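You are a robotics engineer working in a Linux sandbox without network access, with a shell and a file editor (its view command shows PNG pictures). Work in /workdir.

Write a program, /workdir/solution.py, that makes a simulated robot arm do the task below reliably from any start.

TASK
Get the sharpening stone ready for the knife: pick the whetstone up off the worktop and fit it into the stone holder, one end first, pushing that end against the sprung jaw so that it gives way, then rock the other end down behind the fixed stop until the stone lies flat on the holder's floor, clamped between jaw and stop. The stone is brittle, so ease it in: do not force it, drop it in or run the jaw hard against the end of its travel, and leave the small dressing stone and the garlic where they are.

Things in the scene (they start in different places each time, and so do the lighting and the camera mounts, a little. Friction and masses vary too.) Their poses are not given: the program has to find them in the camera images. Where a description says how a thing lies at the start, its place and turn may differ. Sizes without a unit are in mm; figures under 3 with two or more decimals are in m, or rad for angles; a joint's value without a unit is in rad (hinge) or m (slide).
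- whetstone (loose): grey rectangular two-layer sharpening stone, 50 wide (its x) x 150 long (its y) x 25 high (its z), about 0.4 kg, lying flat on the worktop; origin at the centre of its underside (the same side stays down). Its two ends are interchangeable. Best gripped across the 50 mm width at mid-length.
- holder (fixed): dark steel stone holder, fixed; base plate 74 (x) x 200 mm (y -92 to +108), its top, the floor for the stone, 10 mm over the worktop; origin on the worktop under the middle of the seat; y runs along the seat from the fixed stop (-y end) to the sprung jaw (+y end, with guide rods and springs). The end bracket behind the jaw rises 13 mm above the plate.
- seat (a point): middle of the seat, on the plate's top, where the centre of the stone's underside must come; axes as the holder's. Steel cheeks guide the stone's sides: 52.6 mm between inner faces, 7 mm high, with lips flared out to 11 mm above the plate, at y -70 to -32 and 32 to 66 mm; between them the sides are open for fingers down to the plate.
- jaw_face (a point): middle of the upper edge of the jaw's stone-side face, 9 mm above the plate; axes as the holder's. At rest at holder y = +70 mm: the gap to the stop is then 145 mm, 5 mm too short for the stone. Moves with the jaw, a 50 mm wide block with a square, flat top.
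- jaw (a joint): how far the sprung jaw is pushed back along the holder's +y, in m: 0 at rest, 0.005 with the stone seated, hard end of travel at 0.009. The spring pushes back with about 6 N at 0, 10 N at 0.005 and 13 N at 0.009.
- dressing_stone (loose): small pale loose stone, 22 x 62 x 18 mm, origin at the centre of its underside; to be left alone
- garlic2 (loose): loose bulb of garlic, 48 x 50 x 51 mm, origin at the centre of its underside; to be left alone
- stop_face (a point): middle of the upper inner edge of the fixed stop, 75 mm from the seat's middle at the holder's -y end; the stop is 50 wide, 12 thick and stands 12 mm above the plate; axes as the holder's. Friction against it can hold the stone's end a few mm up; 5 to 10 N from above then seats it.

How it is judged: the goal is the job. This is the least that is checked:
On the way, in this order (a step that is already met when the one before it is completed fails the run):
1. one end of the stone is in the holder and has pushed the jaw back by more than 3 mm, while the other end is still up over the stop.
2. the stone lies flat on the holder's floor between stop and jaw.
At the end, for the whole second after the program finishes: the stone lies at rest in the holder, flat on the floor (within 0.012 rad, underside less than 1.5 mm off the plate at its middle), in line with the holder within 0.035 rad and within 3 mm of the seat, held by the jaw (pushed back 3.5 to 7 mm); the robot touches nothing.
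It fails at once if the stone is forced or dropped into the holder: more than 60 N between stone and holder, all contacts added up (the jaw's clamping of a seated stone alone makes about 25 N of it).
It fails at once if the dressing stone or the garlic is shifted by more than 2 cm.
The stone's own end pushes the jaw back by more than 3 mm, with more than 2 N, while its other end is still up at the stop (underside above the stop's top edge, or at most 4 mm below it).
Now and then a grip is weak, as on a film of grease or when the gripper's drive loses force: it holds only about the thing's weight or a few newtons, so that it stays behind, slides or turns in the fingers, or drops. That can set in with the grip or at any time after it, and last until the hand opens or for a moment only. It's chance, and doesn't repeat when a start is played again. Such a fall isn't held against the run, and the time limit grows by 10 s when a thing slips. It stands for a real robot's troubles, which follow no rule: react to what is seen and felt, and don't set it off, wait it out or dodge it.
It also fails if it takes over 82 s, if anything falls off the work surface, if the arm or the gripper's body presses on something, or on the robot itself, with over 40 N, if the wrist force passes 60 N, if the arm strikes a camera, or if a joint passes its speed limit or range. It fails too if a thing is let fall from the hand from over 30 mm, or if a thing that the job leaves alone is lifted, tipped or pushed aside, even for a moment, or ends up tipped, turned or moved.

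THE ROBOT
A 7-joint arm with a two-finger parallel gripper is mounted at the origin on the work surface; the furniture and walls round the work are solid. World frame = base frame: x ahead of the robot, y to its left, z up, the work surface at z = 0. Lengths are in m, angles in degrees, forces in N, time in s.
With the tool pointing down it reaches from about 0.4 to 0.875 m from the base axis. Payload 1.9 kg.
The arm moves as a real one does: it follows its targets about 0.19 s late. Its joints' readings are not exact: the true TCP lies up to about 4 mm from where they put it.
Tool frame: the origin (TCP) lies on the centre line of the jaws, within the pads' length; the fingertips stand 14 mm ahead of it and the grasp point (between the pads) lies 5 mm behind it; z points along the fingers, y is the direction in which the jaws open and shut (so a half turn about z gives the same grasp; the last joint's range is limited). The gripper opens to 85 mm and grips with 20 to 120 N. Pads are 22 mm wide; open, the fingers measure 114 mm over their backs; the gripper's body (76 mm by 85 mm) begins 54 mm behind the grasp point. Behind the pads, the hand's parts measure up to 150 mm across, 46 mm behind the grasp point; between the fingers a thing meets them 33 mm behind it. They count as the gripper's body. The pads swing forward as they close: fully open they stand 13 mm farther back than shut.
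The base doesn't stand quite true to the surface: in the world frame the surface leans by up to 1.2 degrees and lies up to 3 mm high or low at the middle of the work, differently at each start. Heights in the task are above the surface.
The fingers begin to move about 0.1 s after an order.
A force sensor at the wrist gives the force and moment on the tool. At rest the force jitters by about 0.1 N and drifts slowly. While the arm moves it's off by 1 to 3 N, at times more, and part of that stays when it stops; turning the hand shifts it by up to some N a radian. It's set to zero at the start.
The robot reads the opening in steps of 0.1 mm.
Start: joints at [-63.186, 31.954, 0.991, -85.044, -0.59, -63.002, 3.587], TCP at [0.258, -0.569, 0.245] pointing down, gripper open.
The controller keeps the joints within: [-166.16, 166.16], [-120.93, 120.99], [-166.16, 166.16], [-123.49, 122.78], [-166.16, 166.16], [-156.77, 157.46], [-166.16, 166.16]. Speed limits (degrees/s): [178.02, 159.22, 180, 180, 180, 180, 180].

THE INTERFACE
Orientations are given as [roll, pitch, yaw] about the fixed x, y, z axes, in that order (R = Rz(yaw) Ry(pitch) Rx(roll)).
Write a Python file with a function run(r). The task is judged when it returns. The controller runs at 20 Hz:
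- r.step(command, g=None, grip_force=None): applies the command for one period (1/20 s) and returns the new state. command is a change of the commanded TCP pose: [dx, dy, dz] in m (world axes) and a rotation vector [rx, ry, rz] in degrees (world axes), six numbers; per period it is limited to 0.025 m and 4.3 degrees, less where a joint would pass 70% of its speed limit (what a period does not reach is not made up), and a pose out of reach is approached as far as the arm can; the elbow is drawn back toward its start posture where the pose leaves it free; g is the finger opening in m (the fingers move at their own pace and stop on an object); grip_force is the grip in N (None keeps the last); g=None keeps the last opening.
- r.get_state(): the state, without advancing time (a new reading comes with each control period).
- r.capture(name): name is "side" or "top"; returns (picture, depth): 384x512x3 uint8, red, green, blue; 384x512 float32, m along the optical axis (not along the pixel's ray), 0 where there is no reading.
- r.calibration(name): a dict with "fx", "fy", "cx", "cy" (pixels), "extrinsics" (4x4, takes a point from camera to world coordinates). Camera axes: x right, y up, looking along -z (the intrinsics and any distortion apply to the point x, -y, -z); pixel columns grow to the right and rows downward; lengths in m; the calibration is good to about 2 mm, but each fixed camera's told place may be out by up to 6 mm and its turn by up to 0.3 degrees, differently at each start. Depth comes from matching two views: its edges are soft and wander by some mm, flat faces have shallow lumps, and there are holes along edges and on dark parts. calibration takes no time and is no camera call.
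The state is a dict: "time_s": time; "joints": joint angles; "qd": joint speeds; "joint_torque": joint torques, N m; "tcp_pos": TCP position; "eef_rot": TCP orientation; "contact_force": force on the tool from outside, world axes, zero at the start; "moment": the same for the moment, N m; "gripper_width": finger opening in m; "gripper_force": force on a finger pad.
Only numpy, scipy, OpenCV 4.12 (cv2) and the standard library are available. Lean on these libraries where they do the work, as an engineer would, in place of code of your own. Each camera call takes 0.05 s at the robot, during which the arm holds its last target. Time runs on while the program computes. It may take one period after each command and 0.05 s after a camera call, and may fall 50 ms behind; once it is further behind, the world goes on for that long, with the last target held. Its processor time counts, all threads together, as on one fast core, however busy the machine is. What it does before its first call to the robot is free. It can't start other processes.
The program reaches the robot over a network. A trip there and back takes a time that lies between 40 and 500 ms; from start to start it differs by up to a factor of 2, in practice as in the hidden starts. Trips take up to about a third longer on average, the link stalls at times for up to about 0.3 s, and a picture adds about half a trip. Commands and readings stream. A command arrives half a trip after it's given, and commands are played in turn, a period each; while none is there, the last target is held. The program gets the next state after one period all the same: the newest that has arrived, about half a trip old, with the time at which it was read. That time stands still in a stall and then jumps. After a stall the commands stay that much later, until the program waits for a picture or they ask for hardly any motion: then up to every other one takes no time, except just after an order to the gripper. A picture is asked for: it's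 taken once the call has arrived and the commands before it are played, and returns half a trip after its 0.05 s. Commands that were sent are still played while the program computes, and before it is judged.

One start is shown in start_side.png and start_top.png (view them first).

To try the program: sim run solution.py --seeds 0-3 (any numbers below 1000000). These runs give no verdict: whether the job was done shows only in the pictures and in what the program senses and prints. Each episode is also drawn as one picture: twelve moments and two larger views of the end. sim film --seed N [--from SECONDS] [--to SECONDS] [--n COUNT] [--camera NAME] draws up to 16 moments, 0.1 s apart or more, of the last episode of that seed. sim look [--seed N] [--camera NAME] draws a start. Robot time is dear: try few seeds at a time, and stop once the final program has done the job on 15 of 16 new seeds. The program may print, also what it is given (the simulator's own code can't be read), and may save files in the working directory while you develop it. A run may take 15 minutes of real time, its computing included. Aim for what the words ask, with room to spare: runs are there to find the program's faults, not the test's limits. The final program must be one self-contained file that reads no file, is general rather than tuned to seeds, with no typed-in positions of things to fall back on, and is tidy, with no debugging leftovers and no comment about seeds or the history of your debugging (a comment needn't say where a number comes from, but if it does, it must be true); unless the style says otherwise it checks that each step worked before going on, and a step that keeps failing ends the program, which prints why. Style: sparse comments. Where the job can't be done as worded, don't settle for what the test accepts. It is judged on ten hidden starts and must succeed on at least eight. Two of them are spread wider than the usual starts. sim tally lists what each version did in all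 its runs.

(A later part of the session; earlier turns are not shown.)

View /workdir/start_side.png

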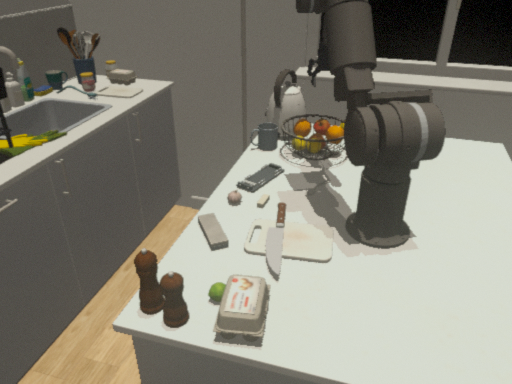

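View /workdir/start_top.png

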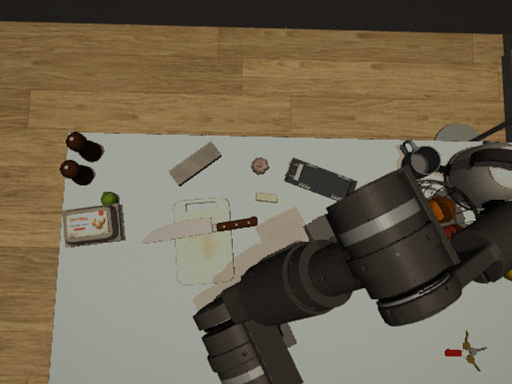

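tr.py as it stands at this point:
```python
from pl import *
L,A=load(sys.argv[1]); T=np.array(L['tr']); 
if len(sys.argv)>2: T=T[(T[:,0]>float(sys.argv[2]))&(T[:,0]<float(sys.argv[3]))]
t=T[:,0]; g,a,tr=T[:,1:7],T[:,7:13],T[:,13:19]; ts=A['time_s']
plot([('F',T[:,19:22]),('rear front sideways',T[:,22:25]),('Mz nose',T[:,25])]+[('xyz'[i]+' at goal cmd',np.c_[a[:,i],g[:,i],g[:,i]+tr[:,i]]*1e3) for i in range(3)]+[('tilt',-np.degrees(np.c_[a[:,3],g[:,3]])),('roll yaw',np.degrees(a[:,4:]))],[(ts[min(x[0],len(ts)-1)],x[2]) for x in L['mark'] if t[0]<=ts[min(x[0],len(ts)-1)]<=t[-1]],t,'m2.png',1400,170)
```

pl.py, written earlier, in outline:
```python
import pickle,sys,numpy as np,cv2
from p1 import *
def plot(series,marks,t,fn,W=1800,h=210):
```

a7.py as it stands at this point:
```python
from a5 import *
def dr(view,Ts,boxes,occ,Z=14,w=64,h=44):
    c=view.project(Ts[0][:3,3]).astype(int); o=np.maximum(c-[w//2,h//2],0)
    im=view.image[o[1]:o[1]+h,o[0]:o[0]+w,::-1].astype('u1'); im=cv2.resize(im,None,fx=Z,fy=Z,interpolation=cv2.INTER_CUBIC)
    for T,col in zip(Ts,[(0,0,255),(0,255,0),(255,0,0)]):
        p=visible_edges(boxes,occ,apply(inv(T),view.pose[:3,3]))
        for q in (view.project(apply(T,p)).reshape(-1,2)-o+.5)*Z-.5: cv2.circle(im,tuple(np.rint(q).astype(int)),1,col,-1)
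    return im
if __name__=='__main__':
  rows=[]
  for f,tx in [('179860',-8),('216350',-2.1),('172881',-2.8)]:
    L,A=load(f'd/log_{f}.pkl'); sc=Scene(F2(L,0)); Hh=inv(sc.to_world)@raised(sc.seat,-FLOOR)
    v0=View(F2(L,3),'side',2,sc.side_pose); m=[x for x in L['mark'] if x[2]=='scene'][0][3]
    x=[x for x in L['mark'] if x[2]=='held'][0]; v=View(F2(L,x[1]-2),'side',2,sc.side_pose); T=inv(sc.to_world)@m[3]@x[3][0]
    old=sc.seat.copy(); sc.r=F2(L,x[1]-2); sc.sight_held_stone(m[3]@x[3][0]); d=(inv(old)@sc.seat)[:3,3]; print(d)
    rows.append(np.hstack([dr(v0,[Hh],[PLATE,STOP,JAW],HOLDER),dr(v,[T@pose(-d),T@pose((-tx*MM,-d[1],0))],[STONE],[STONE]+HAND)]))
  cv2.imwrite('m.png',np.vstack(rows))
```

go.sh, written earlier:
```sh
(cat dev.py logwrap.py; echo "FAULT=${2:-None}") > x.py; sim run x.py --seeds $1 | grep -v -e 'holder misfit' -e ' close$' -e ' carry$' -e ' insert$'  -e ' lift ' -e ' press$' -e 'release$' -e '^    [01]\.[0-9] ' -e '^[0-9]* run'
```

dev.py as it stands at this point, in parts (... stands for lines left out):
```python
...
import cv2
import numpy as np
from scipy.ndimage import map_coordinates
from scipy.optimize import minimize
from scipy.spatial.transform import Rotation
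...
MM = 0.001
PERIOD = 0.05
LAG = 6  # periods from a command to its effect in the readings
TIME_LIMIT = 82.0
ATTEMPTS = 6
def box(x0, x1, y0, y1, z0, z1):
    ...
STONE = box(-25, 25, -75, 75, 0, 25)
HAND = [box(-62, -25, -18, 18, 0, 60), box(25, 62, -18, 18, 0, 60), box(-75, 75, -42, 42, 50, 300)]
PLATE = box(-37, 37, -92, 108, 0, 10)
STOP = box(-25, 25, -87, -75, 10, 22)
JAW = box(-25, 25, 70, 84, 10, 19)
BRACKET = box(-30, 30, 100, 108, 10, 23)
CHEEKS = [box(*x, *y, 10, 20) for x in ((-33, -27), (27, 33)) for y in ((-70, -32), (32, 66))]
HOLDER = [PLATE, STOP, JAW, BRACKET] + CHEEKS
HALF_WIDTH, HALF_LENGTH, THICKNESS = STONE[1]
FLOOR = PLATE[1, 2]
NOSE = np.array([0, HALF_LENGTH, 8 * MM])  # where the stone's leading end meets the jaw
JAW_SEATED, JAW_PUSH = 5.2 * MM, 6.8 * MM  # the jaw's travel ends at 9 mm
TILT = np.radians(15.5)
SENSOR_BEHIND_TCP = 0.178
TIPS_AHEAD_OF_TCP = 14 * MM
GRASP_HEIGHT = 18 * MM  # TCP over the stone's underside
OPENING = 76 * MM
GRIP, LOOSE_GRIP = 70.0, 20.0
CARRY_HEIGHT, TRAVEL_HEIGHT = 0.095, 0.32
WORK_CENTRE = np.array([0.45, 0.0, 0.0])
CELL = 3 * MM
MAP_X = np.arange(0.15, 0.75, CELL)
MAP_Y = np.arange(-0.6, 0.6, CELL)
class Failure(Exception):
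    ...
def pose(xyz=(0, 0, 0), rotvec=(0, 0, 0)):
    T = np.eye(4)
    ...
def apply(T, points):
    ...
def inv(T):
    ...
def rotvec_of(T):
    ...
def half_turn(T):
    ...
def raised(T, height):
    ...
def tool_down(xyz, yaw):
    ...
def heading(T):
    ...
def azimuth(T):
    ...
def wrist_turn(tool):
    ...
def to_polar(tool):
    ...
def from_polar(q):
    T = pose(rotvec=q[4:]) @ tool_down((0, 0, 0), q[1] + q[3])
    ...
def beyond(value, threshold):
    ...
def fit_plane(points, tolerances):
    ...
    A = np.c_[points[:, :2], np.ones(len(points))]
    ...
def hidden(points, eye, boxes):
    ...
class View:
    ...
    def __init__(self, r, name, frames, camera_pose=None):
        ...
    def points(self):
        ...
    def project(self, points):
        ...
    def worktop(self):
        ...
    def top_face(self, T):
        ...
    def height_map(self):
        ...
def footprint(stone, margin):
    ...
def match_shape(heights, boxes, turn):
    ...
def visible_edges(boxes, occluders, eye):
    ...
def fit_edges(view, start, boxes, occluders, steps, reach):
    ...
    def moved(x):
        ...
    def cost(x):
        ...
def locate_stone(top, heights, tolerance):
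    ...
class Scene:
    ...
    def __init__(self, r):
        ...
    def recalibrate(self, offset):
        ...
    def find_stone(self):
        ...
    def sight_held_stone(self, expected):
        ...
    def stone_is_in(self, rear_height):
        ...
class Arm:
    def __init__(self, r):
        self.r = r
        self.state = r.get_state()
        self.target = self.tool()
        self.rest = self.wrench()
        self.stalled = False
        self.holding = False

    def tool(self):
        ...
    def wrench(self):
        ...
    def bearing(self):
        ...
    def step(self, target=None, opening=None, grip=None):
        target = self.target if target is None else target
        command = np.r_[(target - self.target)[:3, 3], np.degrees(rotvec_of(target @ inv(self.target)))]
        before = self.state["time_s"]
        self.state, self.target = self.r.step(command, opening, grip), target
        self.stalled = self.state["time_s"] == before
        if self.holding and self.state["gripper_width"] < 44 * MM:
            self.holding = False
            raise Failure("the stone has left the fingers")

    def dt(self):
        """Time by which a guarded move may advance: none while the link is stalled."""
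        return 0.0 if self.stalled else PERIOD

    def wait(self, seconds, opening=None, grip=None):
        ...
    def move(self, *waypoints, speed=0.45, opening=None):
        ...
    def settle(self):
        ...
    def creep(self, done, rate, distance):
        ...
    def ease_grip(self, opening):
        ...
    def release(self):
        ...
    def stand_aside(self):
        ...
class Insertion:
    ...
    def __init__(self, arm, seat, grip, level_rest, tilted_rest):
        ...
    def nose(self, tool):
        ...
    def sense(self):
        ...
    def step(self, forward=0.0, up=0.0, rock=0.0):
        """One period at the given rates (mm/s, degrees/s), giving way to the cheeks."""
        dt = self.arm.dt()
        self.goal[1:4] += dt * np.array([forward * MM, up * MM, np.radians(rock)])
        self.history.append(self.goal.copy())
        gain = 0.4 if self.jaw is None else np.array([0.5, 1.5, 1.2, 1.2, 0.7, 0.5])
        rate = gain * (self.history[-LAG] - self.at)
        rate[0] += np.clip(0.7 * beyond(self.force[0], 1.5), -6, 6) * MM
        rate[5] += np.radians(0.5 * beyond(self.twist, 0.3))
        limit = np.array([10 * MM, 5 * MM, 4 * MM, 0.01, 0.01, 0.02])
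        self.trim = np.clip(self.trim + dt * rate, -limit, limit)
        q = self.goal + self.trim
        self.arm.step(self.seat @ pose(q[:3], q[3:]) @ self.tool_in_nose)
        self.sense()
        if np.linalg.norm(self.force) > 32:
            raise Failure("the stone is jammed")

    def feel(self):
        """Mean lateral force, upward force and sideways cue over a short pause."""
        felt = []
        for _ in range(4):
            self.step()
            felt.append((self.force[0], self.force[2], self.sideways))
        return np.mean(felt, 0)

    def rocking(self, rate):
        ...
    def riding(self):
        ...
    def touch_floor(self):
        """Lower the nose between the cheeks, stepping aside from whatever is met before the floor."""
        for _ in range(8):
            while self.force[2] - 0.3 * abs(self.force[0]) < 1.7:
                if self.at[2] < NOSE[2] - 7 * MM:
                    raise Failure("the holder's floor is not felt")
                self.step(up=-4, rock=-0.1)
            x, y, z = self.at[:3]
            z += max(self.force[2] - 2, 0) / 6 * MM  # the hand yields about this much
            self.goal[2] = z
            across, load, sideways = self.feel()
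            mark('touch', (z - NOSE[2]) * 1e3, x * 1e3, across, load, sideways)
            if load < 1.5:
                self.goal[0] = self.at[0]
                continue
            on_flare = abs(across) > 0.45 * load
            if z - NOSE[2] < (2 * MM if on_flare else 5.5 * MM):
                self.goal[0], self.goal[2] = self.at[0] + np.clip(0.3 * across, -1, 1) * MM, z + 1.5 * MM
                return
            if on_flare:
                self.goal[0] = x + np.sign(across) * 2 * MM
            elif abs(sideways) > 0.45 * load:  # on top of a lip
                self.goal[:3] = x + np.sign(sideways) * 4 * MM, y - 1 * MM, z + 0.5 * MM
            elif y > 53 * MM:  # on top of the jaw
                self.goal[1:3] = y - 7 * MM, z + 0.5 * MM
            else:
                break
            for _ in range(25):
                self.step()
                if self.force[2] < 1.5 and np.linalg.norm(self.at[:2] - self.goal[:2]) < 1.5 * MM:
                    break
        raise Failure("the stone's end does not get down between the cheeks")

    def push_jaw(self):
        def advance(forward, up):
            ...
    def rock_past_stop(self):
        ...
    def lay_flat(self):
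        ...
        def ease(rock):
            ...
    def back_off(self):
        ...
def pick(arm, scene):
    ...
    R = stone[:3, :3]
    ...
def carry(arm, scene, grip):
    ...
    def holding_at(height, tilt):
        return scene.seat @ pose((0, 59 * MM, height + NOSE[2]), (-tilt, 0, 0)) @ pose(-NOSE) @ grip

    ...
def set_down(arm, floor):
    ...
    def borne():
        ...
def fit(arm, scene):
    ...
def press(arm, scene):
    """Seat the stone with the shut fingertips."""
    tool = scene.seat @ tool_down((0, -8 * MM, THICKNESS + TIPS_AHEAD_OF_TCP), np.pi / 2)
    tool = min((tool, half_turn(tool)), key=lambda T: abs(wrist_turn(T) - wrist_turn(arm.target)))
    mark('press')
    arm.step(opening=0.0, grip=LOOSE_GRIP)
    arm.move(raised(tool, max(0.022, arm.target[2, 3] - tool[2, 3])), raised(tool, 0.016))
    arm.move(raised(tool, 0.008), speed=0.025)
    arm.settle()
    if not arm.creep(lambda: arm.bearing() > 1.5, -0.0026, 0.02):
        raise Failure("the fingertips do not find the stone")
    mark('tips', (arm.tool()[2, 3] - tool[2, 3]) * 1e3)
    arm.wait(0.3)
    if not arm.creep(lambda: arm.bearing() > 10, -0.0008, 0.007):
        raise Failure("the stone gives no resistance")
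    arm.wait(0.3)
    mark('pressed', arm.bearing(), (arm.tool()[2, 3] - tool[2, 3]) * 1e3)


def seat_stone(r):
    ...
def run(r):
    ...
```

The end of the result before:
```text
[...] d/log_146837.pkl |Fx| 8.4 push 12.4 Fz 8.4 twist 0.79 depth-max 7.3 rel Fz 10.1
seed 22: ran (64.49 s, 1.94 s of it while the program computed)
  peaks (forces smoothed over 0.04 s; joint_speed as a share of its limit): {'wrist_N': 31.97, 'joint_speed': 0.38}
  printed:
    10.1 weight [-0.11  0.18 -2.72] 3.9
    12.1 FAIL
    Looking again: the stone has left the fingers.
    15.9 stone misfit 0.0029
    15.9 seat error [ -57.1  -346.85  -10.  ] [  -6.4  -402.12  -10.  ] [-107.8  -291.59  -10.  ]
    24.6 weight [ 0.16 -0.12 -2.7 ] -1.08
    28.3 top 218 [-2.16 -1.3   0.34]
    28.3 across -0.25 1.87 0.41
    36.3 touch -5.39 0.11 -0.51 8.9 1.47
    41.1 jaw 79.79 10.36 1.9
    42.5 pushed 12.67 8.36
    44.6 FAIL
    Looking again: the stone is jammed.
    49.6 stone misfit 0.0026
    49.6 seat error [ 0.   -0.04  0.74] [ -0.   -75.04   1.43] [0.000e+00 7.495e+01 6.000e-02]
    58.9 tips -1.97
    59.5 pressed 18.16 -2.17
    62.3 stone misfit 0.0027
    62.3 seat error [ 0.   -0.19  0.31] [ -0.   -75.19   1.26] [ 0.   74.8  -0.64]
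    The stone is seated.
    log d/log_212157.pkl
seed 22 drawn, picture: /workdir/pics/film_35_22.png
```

```bash
cd /workdir; python3 tr.py d/log_164529.pkl 17 82; cp m2.png m.png; python3 tr.py d/log_212157.pkl 33 50; cat > b5.py <<'E'
from pl import *
import glob,os
np.set_printoptions(precision=1,suppress=True,linewidth=200)
for f in sorted(glob.glob('d/log*'),key=os.path.getmtime):
    L,A=load(f)
    if not L.get('tr'): continue
    T=np.array(L['tr']); t=A['time_s']; M=L['mark']; sc=[x for x in M if x[2]=='scene'][0][3]
    for k,x in enumerate(M):
        if x[2]!='jaw': continue
        w=[y for y in M[:k] if y[2]=='weight'][-1]; to=[y for y in M[:k] if y[2]=='touch'][-1]; c=[y for y in M[:k] if y[2]=='close'][-1]
        m=(T[:,0]>t[to[0]]-.2)&(T[:,0]<t[to[0]]+.6)&(T[:,21]>3.5)
        R=Rotation.from_euler('xyz',A['eef_rot'][w[0]],degrees=True).as_matrix()
        My=(A['moment']@R)[:,1]
        print(f[6:12],'d %.1f'%w[3][1],'F',w[3][0],'floor %.1f jaw %.1f'%(to[3][0],x[3][0]),'lever err %.1f'%(150*T[m,22].sum()/T[m,21].sum()),'M',(My[w[0]-10:w[0]+1]-My[c[0]-4:c[0]+6].mean())*250,'pre',(My[c[0]-26:c[0]+6:3]-My[c[0]-4:c[0]+6].mean())*250)
E
python3 b5.py 2>/dev/null
```

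View /workdir/m.png

View /workdir/m2.png

```text
175529 d 4.0 F [ 0.1 -0.  -4.1] floor 0.2 jaw 69.6 lever err -6.6 M [ 1.   1.4  4.6  3.1 -0.1 -0.2  3.1  2.3  2.5  2.1  3.3] pre [-0.3 -2.   0.  -1.  -1.  -0.7 -0.3 -0.8 -0.5  1.7 -0.1]
172881 d 8.9 F [ 0.  -0.1 -4.4] floor 3.0 jaw 69.4 lever err 2.0 M [6.2 7.9 5.6 5.1 2.7 2.7 5.2 6.  5.8 5.8 3.3] pre [ 0.2 -1.  -1.2 -0.5  0.7 -0.5  1.6 -0.6  0.2  0.8  0.5]
179860 d 11.5 F [-0.1  0.1 -4.7] floor 1.5 jaw 81.9 lever err -1.9 M [ -7.8  -7.5 -10.3 -10.9  -8.8  -6.9  -7.1  -9.5  -8.6  -9.9  -7.4] pre [ 0.6  0.7  2.  -0.6 -0.7  0.3 -0.4 -0.5  5.8 -0.9  0.8]
216350 d -1.2 F [-0.  -0.2 -4.7] floor 0.7 jaw 71.7 lever err 1.0 M [7.3 7.2 5.7 5.7 4.1 3.6 3.3 3.3 4.  4.1 5.1] pre [ 2.5 -1.4 -0.8 -0.1 -0.3 -0.3  1.7  0.4 -1.1  0.6  0.6]
187184 d 1.5 F [-0.2  0.  -4.6] floor -1.3 jaw 64.7 lever err -2.3 M [-3.2 -3.2 -3.2 -3.2 -4.3 -4.  -2.9 -4.2 -0.7 -1.4 -1.9] pre [-2.5 -8.6 -0.7  4.5 -1.7 -1.8 -2.2 -2.7 -1.2 -1.8  0.8]
206318 d 7.1 F [-0.  -0.3 -4.9] floor -0.3 jaw 67.4 lever err 8.2 M [-5.  -6.1 -7.7 -5.6 -4.8 -7.2 -6.8 -6.9 -6.2 -5.5 -7.8] pre [ 1.5  0.4 -0.3 -0.1 -0.6 -1.4 -1.3 -0.  -1.3  0.5 -0.4]
202359 d 0.4 F [-0.1 -0.  -3.5] floor -1.7 jaw 71.2 lever err 11.9 M [-9.5 -1.5 -4.  -1.9 -3.9 -1.  -0.1 -2.9  5.6 -3.7 -2.6] pre [-2.3  4.4  0.8 -1.  -1.9 -1.6 -2.1 -2.5 -0.8  1.3  1.4]
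190997 d 1.5 F [ 0.2 -0.1 -4.2] floor -1.3 jaw 70.2 lever err 2.3 M [ 1.6  1.1  0.6 -3.6  1.1  1.3  2.   2.1  2.8  1.8  3. ] pre [ 3.6 -0.1 -0.1  0.3  1.2 -0.1 -1.5 -0.7  1.  -0.3 -0.8]
165528 d 1.8 F [ 0.2 -0.2 -3.9] floor -0.7 jaw 69.4 lever err 4.5 M [-1.7 -3.9  3.9 -3.8 -2.  -2.9 -1.3 -4.2 -4.  -2.2 -1.1] pre [-2.   1.9 -0.4  0.3  0.4 -2.3  0.2 -0.6  1.   0.4 -2. ]
183362 d -3.2 F [ 0.  -0.  -4.6] floor -1.9 jaw 74.2 lever err 0.8 M [ 0.6  3.9 -2.6  3.4  4.   4.6  0.1  3.5  1.6  2.2  1. ] pre [ 1.6  0.2 -1.   0.7  1.6 -0.3 -0.1 -1.3 -0.5  0.1  0.3]
161600 d 4.9 F [-0.1  0.1 -5.1] floor -1.0 jaw 65.8 lever err 10.1 M [11.4  5.   5.1  6.8  6.4  7.5  7.2  6.   6.6  6.   6. ] pre [-0.4 -1.6 -0.4  1.1 -1.   1.   2.2 -1.4  0.7 -2.6  0. ]
214456 d -0.2 F [ 0.1  0.1 -3.2] floor -0.3 jaw 69.8 lever err 1.1 M [-0.  -1.5 -0.1 -0.1 -1.3 -0.9 -0.3  1.   0.6  0.1 -1.2] pre [-0.3  0.9  0.   1.8  0.5 -0.   1.   0.2 -1.3  0.1  0.7]
162397 d 4.0 F [-0.2 -0.  -4.5] floor -4.9 jaw 67.2 lever err nan M [3.8 6.6 6.8 6.  5.  3.3 4.3 5.4 4.5 4.7 4.9] pre [ 1.  -0.8  0.5 -1.5  0.7 -0.2  0.9  2.6 -0.6 -2.2 -0.8]
162397 d 0.9 F [ 0.1  0.4 -4.1] floor 0.1 jaw 68.5 lever err 6.1 M [15.9 17.1 18.  18.2 20.5 18.2 18.4 16.7 17.9 19.5 19.3] pre [-1.5 -0.6 -2.5 -1.2 -1.8  0.1 -0.9  1.1  0.4  0.7 -0.2]
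173728 d 4.9 F [-0.1  0.1 -3.6] floor 4.4 jaw 67.6 lever err 8.2 M [-10.5  -8.9  -7.6 -12.4 -14.7 -14.4 -15.3 -15.3 -14.2 -15.  -15.5] pre [-0.8 -0.6 -1.   0.9 -0.9  1.   1.   1.1 -1.3 -1.1 -0.1]
173728 d 3.1 F [-0.1  0.5 -3.4] floor 4.9 jaw 69.2 lever err 3.2 M [-10.4  -7.6  -9.5 -12.4 -14.  -14.5 -14.6 -15.2 -12.4 -14.3 -12.9] pre [-4.9 -2.7 -3.6 -1.9  0.5 -1.  -0.7 -1.1 -0.4  0.3  0.6]
176674 d -1.4 F [ 0.2  0.3 -3.4] floor -0.1 jaw 70.1 lever err -2.2 M [-6.1 -2.7 -0.4  1.   3.8  3.2  2.7  4.3  1.9  3.3  0.1] pre [3.  2.1 1.  0.5 1.4 1.7 1.4 1.  0.6 1.3 0.4]
189755 d -0.1 F [-0.3 -0.3 -4. ] floor -1.7 jaw 69.2 lever err 3.2 M [ 9.5 -1.1  0.9 -0.6 -3.3 -5.1 -3.8 -3.3 -3.2 -1.4 -2.8] pre [-1.7 -0.2  1.8 -2.2 -0.9 -2.1 -1.9  0.6  0.7 -1.5  0.7]
189755 d 1.5 F [-0.2  0.4 -4.4] floor 0.6 jaw 68.7 lever err 1.9 M [ -6.3 -12.1 -14.1 -17.1 -16.3 -13.7 -15.5 -17.5 -16.3 -16.2 -15.9] pre [-2.4 -0.4 -2.1 -2.7  0.5 -1.9 -0.6  1.2 -0.5 -1.4 -0.5]
220654 d 1.9 F [ 0.1  0.1 -3.5] floor 1.1 jaw 66.4 lever err -7.7 M [ 0.1 -3.5 -0.7 -1.5 -0.3 -1.7 -2.1 -3.1 -2.3 -1.9 -1.1] pre [ 0.8  0.2 -0.9  0.9 -4.1  2.9 -1.5  2.1  2.4  0.1  0.6]
222159 d 7.1 F [-0.1 -0.2 -2.9] floor 1.3 jaw 62.9 lever err -6.3 M [-0.2 -1.  -2.6 -0.3 -2.6 -3.1 -1.  -2.2 -2.5 -5.8 -2.3] pre [ 1.7  3.7  1.3  2.4  0.  -2.5  2.1 -0.8  0.7  0.1 -0.3]
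188822 d -7.5 F [-0.3 -0.1 -2.5] floor 0.9 jaw 71.1 lever err 13.8 M [-3.8 -3.1 -3.7 -2.8 -3.9 -2.8 -4.5 -2.9 -2.4 -1.8 -1.8] pre [ 3.6 -0.8 -1.8  2.6  1.9  2.1  0.3  1.9 -0.6 -0.7 -0.9]
164529 d 7.3 F [ 0.1 -0.4 -4.2] floor 1.9 jaw 58.7 lever err 6.3 M [6.5 2.2 4.4 6.9 7.2 7.  0.9 2.4 4.7 6.1 4.5] pre [ 0.6 -1.2  0.  -1.6  1.9  1.6 -0.4  1.2 -7.3  1.5  2.6]
146837 d -0.3 F [-0.4  0.1 -4.3] floor -1.2 jaw 64.9 lever err 2.1 M [ 1.9 -0.3  1.3  3.3  1.6 -0.8 -1.1  1.1 -2.9 -1.   0.1] pre [ 0.5 -0.6  1.  -0.1 -1.6 -0.5  2.3 -0.1 -0.8  3.7 -0. ]
212157 d -1.1 F [ 0.2 -0.1 -2.7] floor -5.4 jaw 79.8 lever err 73.0 M [ 1.4  0.8 -7.2 -1.7  1.7  2.6  3.6 -3.8 -2.1 -2.3 -1.6] pre [-0.7 -1.5  0.1 -0.  -2.5  0.  -0.9  0.4 -0.4  0.6  0.6]
```

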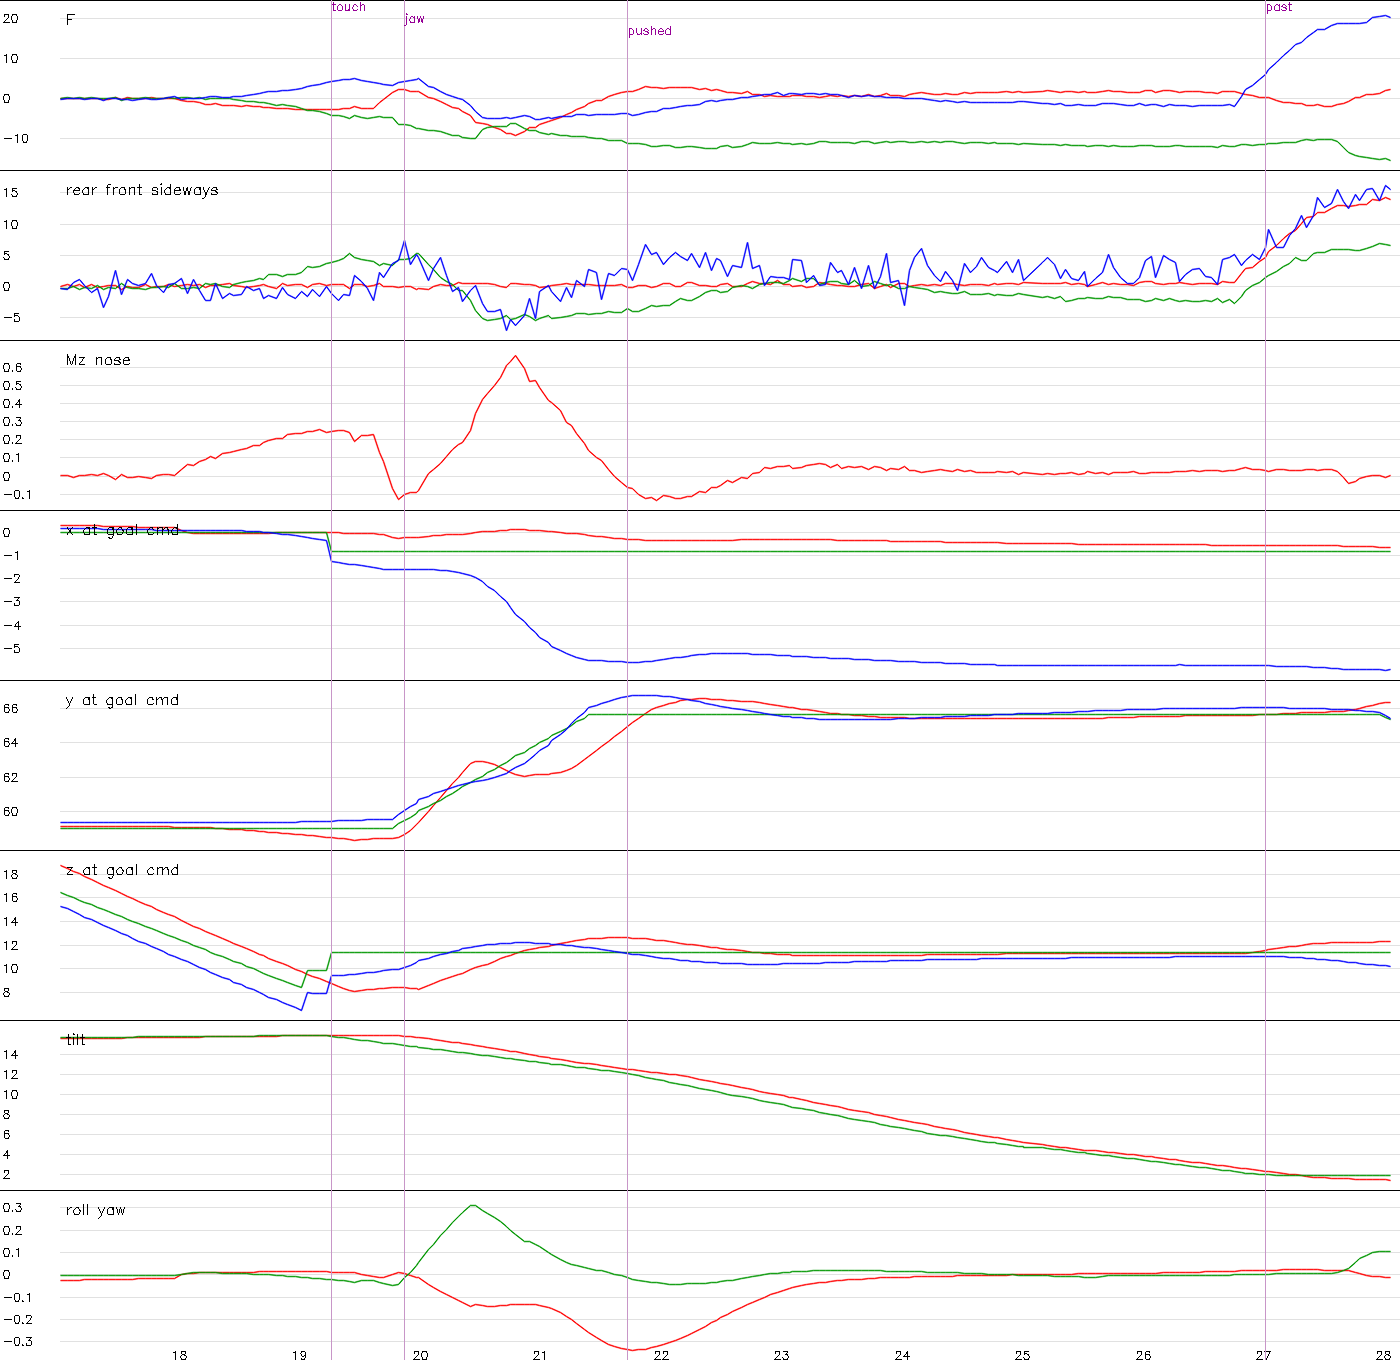

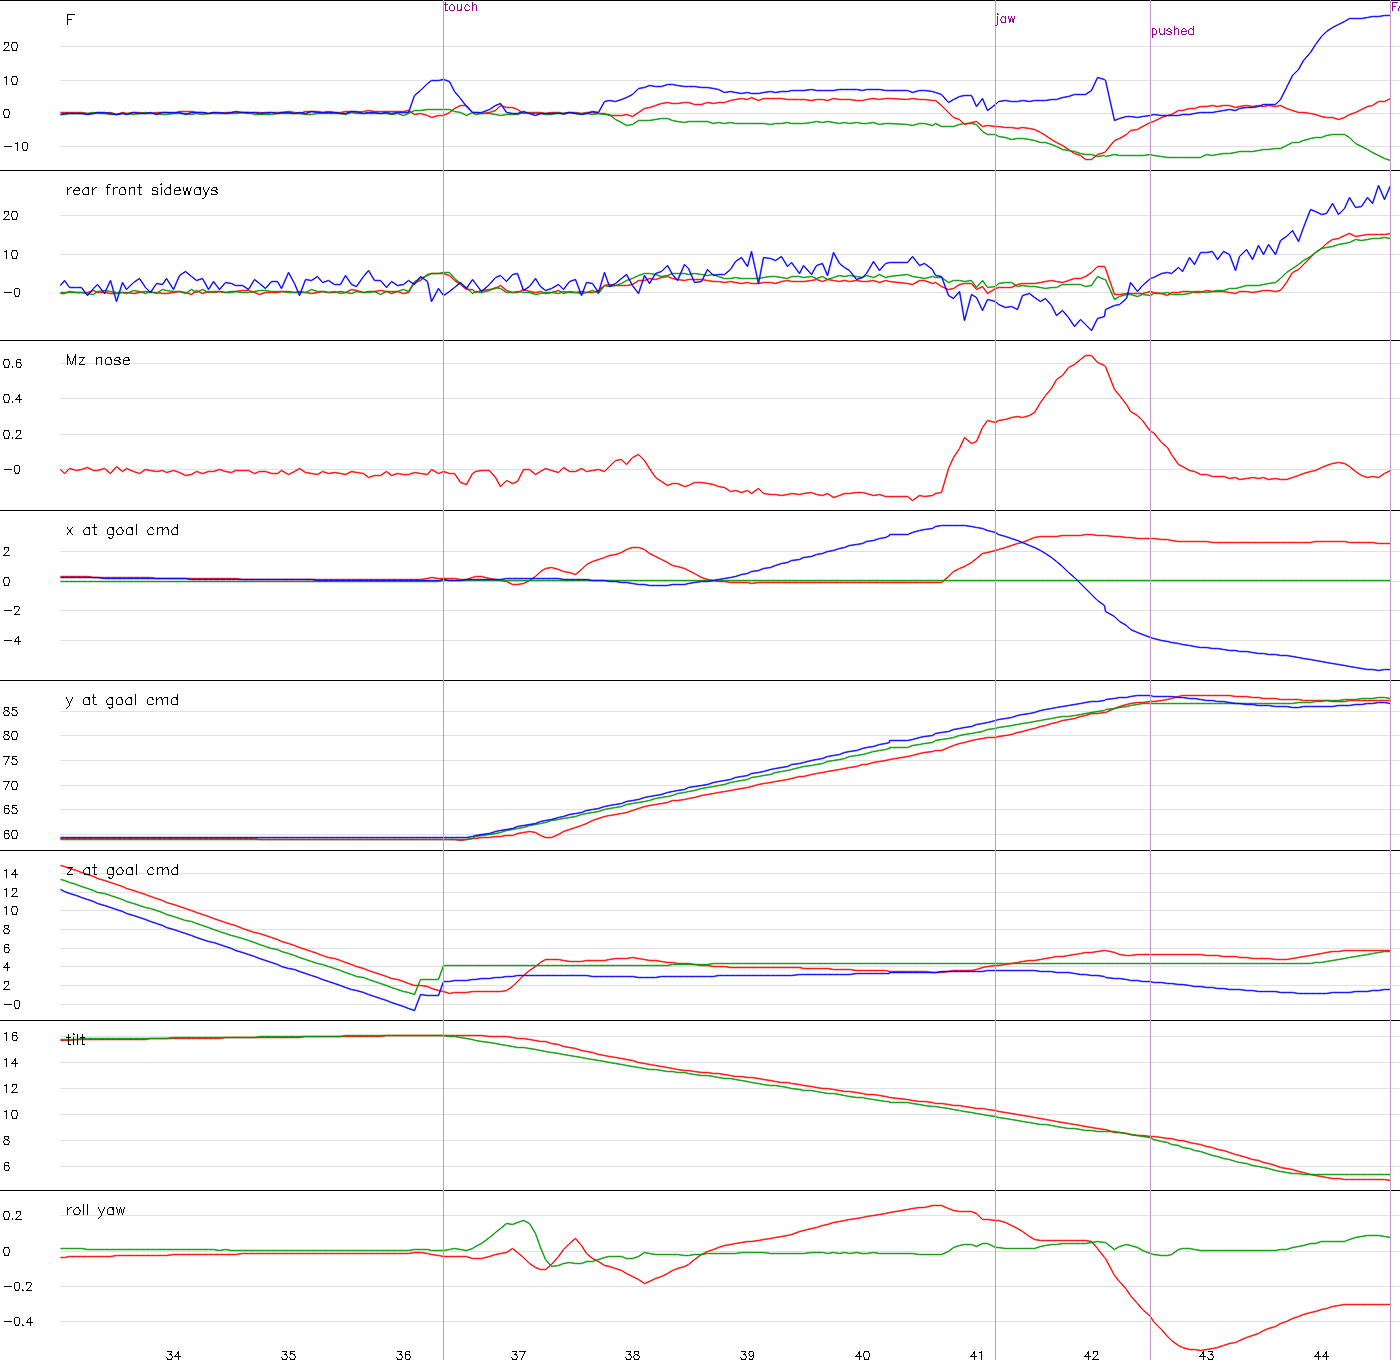

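```bash
cd /workdir; cat > b6.py <<'E'
from a7 import *
rows=[]
for f in sys.argv[1:]:
    L,A=load(f'd/log_{f}.pkl'); sc=Scene(F2(L,0)); Hh=inv(sc.to_world)@raised(sc.seat,-FLOOR); st=inv(sc.to_world)@sc.stone
    top=View(F2(L,0),'top',3,sc.top_pose); v0=View(F2(L,3),'side',2,sc.side_pose)
    x=[x for x in L['mark'] if x[2]=='held'][-1]; v=View(F2(L,x[1]-2),'side',2,sc.side_pose)
    h2=fit_edges(v0,Hh,[PLATE,STOP,JAW],HOLDER,(.002,.002,.02),(1,1,2)); print(S(Hh),S(h2),S(st), S(fit_edges(v0,st,[STONE],[STONE],(.002,.002),(6,6))))
    rows.append(np.hstack([dr(top,[Hh],[PLATE,STOP,JAW],HOLDER,7,90,60),dr(v0,[Hh],[PLATE,STOP,JAW],HOLDER,7,90,60),dr(v,[x[3][0]],[STONE],[STONE]+HAND,7,90,60)]))
cv2.imwrite('m.png',np.vstack(rows))
E
python3 b6.py 164529 222159 146837; python3 pl.py d/log_164529.pkl 26 37
```

View /workdir/m.png

View /workdir/m2.png

```text
[427.  242.7   0. ] yaw 1.43 [427.2 242.9   0. ] yaw 1.65 [ 436.9 -242.9    0. ] yaw 89.57 [ 438.9 -242.5    0. ] yaw 89.57
[ 421.1 -217.5    0. ] yaw -15.62 [ 420.9 -217.8    0. ] yaw -15.25 [382.9 284.3   0. ] yaw 59.92 [379.  278.6  -0. ] yaw 59.92
[449.9 201.7   0. ] yaw 2.88 [450.2 201.7   0. ] yaw 3.17 [ 430.4 -177.2    0. ] yaw 19.83 [ 433.8 -173.7    0. ] yaw 19.83
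```

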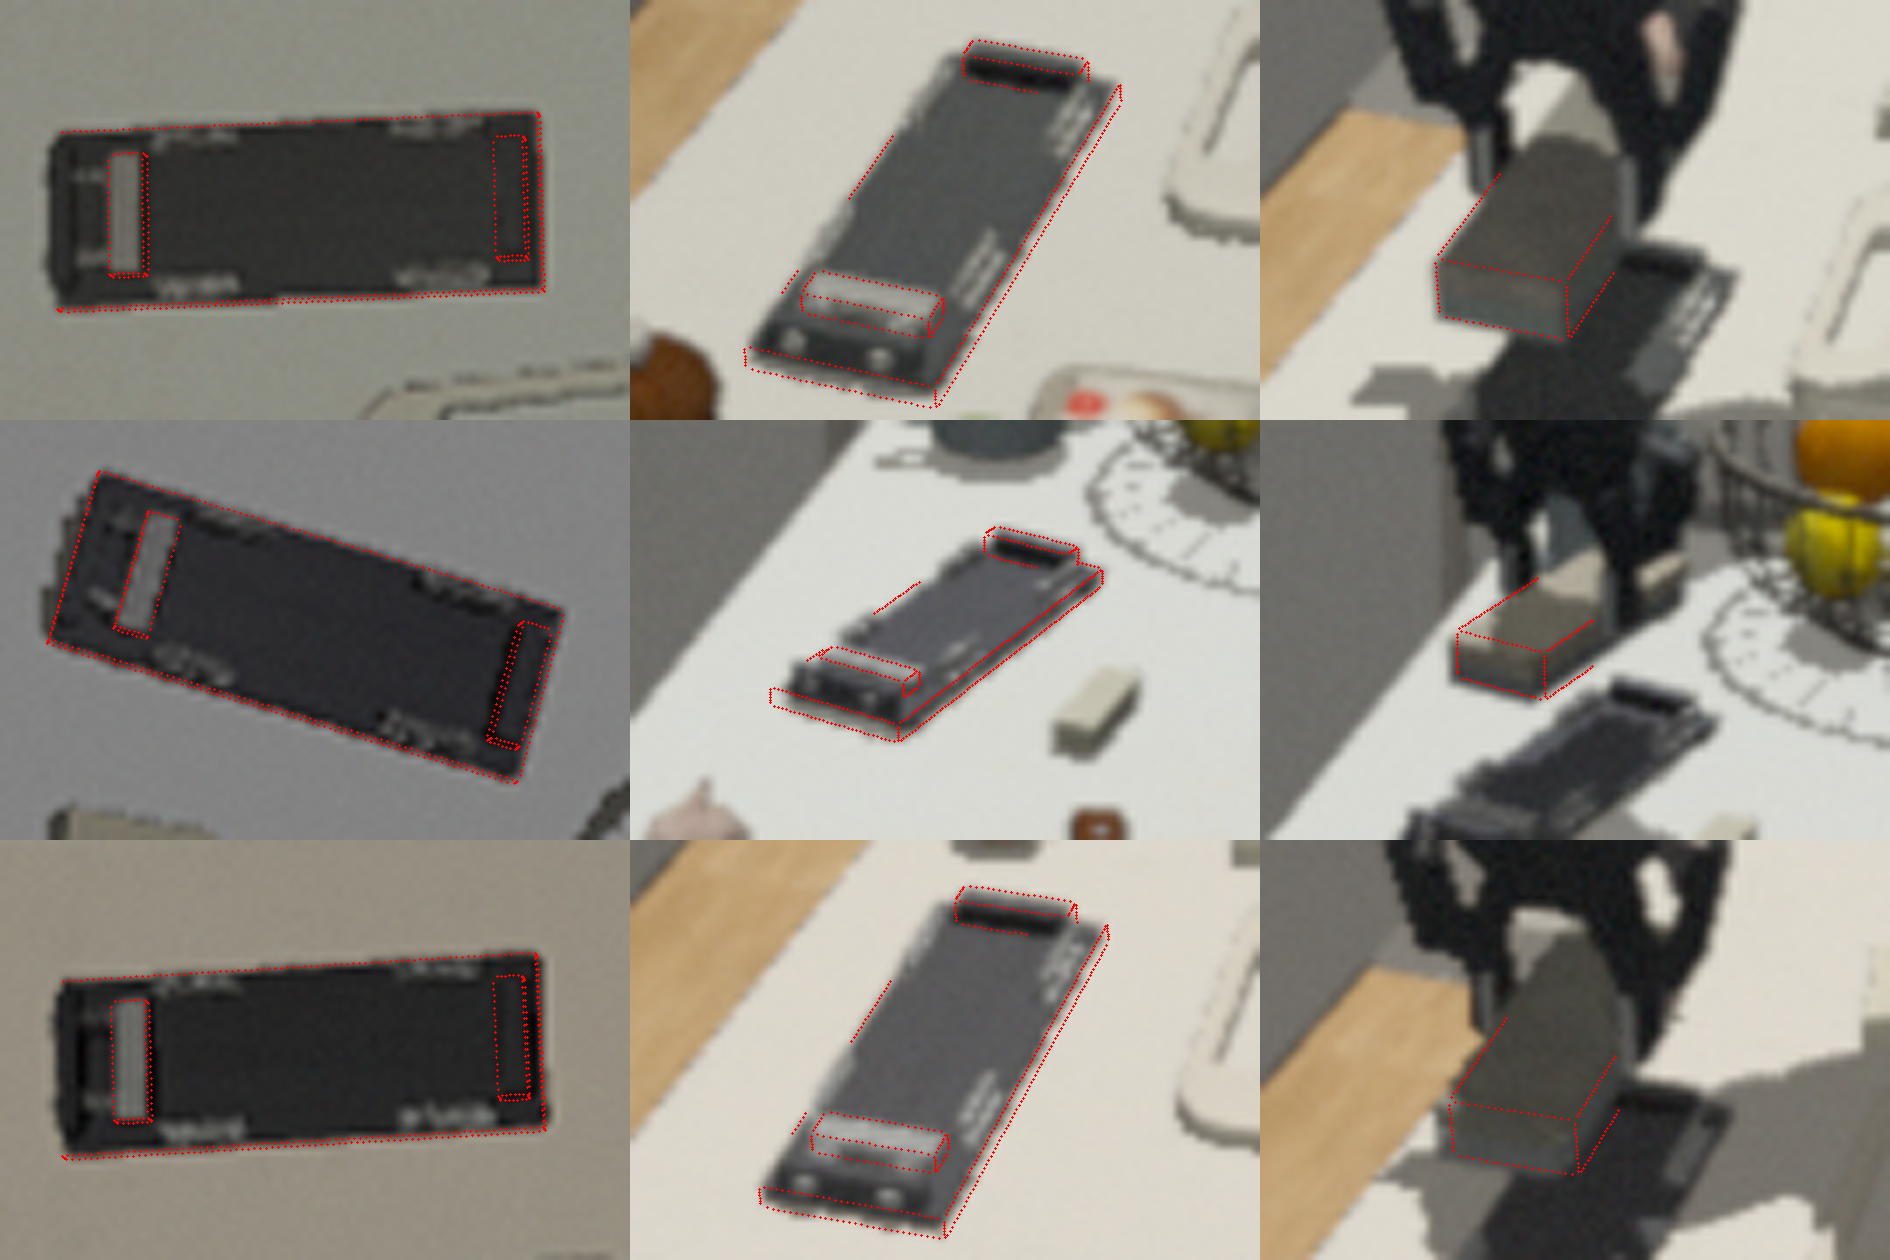

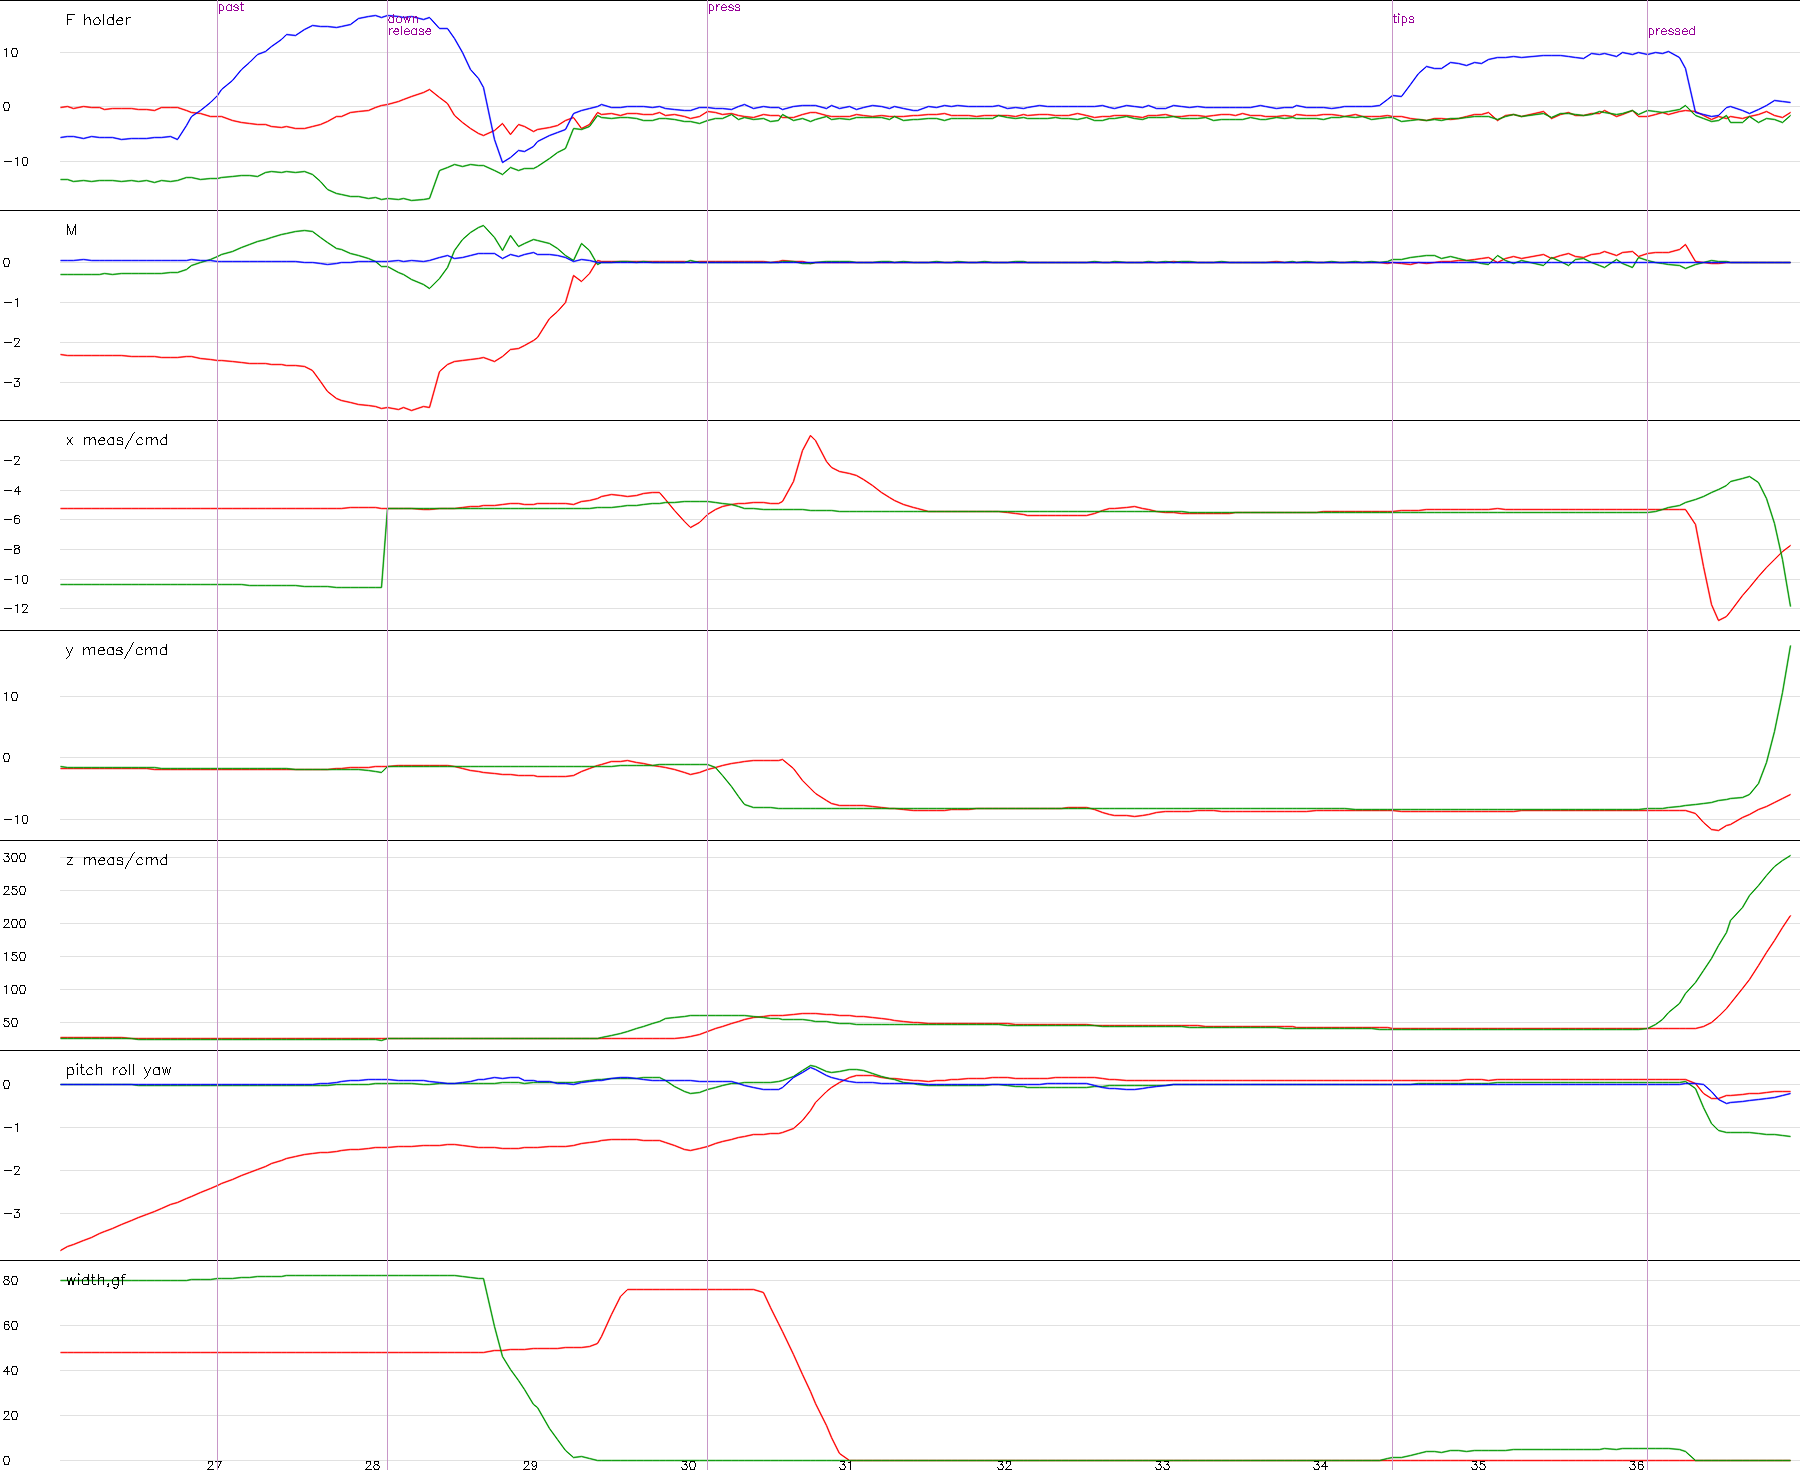

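```bash
cd /workdir; cat > b7.py <<'E'
from pl import *
import glob,os
for f in sorted(glob.glob('d/log*'),key=os.path.getmtime)[-int(sys.argv[1]):]:
    L,A=load(f); t=A['time_s']; M=L['mark']
    st=np.diff(t)==0; runs=[]; i=0
    while i<len(st):
        j=i
        while j<len(st) and st[j]: j+=1
        if j>i: runs.append((round(float(t[i]),1),j-i))
        i=j+1
    T=np.array(L['tr']); cmdp=np.degrees(T[:,4]+T[:,16]); at=np.degrees(T[:,10]); out=[]
    for k in range(20,len(T),25):
        v=(cmdp[k]-cmdp[k-8])/.4
        if v>1.2 and v<3: out.append('%.0f:%.2f'%(T[k,0],(np.degrees(T[k,4])-at[k])/v))
    print(f[6:12],runs,out)
E
python3 b7.py 12
```

```text
161600 [(7.0, 1), (12.9, 1), (29.1, 4), (30.1, 1), (31.4, 2), (32.6, 3), (36.3, 4), (38.3, 1), (38.5, 1)] ['21:0.26', '22:0.32', '24:0.25', '25:0.21', '26:0.16', '27:0.20']
214456 [(6.8, 2), (10.9, 1), (11.6, 1), (13.5, 3), (18.1, 2), (21.5, 4), (23.1, 2), (23.7, 3), (26.9, 2), (39.4, 2), (41.2, 1), (50.3, 2)] ['33:0.48', '34:0.18', '35:0.19', '36:0.26', '38:0.27', '39:0.18', '40:0.25']
162397 [(11.4, 1), (16.1, 4), (17.4, 1), (20.3, 4), (28.8, 4), (29.6, 1), (34.3, 1), (44.7, 2), (55.0, 3), (61.3, 1), (66.0, 1), (80.0, 5), (84.5, 4)] ['44:0.21', '46:0.21', '67:0.32', '68:0.21', '69:0.25', '70:0.26', '72:0.19', '73:0.21', '74:0.20']
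173728 [(3.4, 2), (6.6, 4), (9.2, 4), (10.9, 2), (27.7, 1), (34.3, 3), (34.6, 1), (35.2, 1), (36.2, 4), (69.5, 1), (74.3, 4), (75.0, 1), (79.8, 2), (89.0, 1)] ['47:0.29', '48:0.24', '49:0.25', '70:0.27', '71:0.24', '72:0.24', '74:0.26', '76:0.15', '77:0.18']
176674 [(0.8, 1), (6.4, 1), (7.9, 3), (8.8, 2), (12.6, 1), (34.9, 1), (37.7, 3), (39.9, 2), (44.6, 4), (52.1, 1)] ['37:0.38', '38:0.51', '39:0.19', '42:0.27', '43:0.17', '44:0.18', '45:0.31']
189755 [(5.9, 2), (8.5, 1), (14.8, 1), (19.1, 1), (29.3, 3), (39.5, 1), (41.3, 2), (47.1, 5), (56.5, 4), (67.7, 1)] ['23:0.18', '24:0.30', '25:0.30', '27:0.26', '49:0.21', '50:0.25', '51:0.26', '52:0.24', '54:0.19', '55:0.20', '56:0.21']
220654 [(15.5, 1), (26.8, 2), (38.9, 4), (39.9, 1)] ['21:0.22', '22:0.19', '23:0.21', '24:0.20', '26:0.21', '27:0.24', '28:0.22']
222159 [(0.6, 3), (7.4, 1), (9.8, 4), (10.6, 1), (39.3, 1)] ['22:0.33', '23:0.28', '24:0.23', '26:0.21', '27:0.18', '28:0.19', '29:0.19']
188822 [(6.4, 3), (23.6, 3), (27.0, 1), (29.4, 3), (30.1, 2), (34.1, 4), (35.3, 2), (42.2, 2)] ['20:0.42', '22:0.22', '23:0.23', '24:0.36', '25:0.26', '27:0.15', '28:0.19', '29:0.16']
164529 [(0.1, 2), (11.9, 2), (14.8, 1), (15.3, 4), (25.0, 2), (35.3, 2)] ['20:0.47', '21:0.40', '22:0.36', '23:0.37', '25:0.33', '26:0.27']
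146837 [(13.4, 1), (31.9, 2)] ['22:0.31', '23:0.27', '25:0.26', '26:0.20', '27:0.16', '28:0.19']
212157 [(4.7, 4), (6.1, 2), (7.2, 2), (18.9, 3), (20.7, 1), (29.7, 2), (40.3, 2), (45.5, 5), (50.7, 1), (51.5, 3)] ['38:0.33', '40:0.28', '41:0.29', '43:0.16', '44:0.08']
```

```bash
cd /workdir; python3 - <<'E'
s=open('dev.py').read()
def rep(a,b):
    global s
    assert a in s,a
    s=s.replace(a,b)
rep("        self.stalled = False\n","        self.stalled = False\n        self.backlog = 0\n")
rep('''        self.stalled = self.state["time_s"] == before
''','''        stale = self.state["time_s"] == before
        self.stalled = stale or self.backlog > 0
        self.backlog = min(self.backlog + 1, 8) if stale else max(self.backlog - 1, 0)
''')
rep("none while the link is stalled.","none while the link stalls or catches up.")
rep("(0, 59 * MM,","(0, 57 * MM,")
rep('''        """Mean lateral force, upward force and sideways cue over a short pause."""''','''        """Mean lateral force, upward force, its share at the rear and sideways cue over a short pause."""''')
rep("self.force[2], self.sideways))","self.force[2], self.rear, self.sideways))")
rep("across, load, sideways = self.feel()","across, load, rear, sideways = self.feel()")
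rep("            on_flare = ",'''            if rear > 0.5 + 0.25 * load:
                raise Failure("the stone has swivelled in the fingers")
            on_flare = ''')
rep("        rate[5] +=","        rate[2] += 0.4 * max(self.force[2] - 12, 0) * MM\n        rate[5] +=")
rep("(0, -8 * MM, THICK","(0, -3 * MM, THICK")
rep("arm.bearing() > 10, -0.0008, 0.007","arm.bearing() > 14, -0.0009, 0.008")
open('dev.py','w').write(s)
E
sh go.sh 23 "('carry',30,.056,8)"; sh go.sh 24 "('past',-0,.05,9999)"
```

```text
seed 23: ran (62.13 s, 1.62 s of it while the program computed)
  peaks (forces smoothed over 0.04 s; joint_speed as a share of its limit): {'wrist_N': 23.17, 'joint_speed': 0.47}
  printed:
    12.1 weight [ 0.   -0.06 -3.63] -0.52
    14.1 top 1 [-19.14 -19.14 -19.14]
    14.1 FAIL
    14.1 set down
    Looking again: the stone has left the fingers.
    18.4 stone misfit 0.0033
    18.4 seat error [  0.   -10.38   6.39] [  0.   -85.11  12.72] [-0.   64.35  0.07]
    26.5 weight [ 0.03  0.68 -4.35] -1.3
    27.3 top 85 [-0.93  0.22  1.05]
    27.3 across -1.97 -1.75 -0.99
    31.6 touch 8.76 -0.39 -3.47 3.03 -6.1
    33.4 touch 5.91 -2.37 -1.37 0.48 -0.12
    35.6 touch -0.48 -3.22 -1.56 5.68 -0.42
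    39.1 jaw 69.38 11.49 -3.89
    41.0 pushed 11.45 9.29
    46.5 past 27 13.37 8.59 -4.41
    48.8 down -0.0064 5.16 -4.39 [-4.01 -7.18  9.18] 4.62
    56.4 tips -0.13
    57.0 pressed 18.13 -0.33
    59.8 stone misfit 0.0028
    59.8 seat error [ 0.   -1.37  0.13] [ 0.000e+00 -7.637e+01 -7.000e-02] [-0.   73.63  0.32]
    The stone is seated.
    log d/log_172300.pkl
seed 23 drawn, picture: /workdir/pics/film_36_23.png
seed 24: ran (43.86 s, 1.31 s of it while the program computed)
  peaks (forces smoothed over 0.04 s; joint_speed as a share of its limit): {'wrist_N': 19.18, 'joint_speed': 0.34}
  printed:
    9.9 weight [-0.26 -0.02 -3.67] 1.13
    12.5 top 148 [-2.39 -1.74 -0.94]
    12.5 across -6.63 -2.76 -2.41
    18.9 touch 0.65 0.16 -0.23 4.57 1.18
    22.2 jaw 65.31 12.14 0.44
    24.2 pushed 11.19 9.0
    28.0 past 0 11.49 5.21 0.16
    30.2 down -0.0068 9.92 -0.9 [0.3  7.67 4.99] 2.65
    37.3 tips -1.08
    38.7 pressed 18.42 -1.82
    41.5 stone misfit 0.0023
    41.5 seat error [0.   0.09 0.61] [ -0.   -74.91   0.52] [ 0.   75.09  0.71]
    The stone is seated.
    log d/log_180295.pkl
seed 24 drawn, picture: /workdir/pics/film_37_24.png
```

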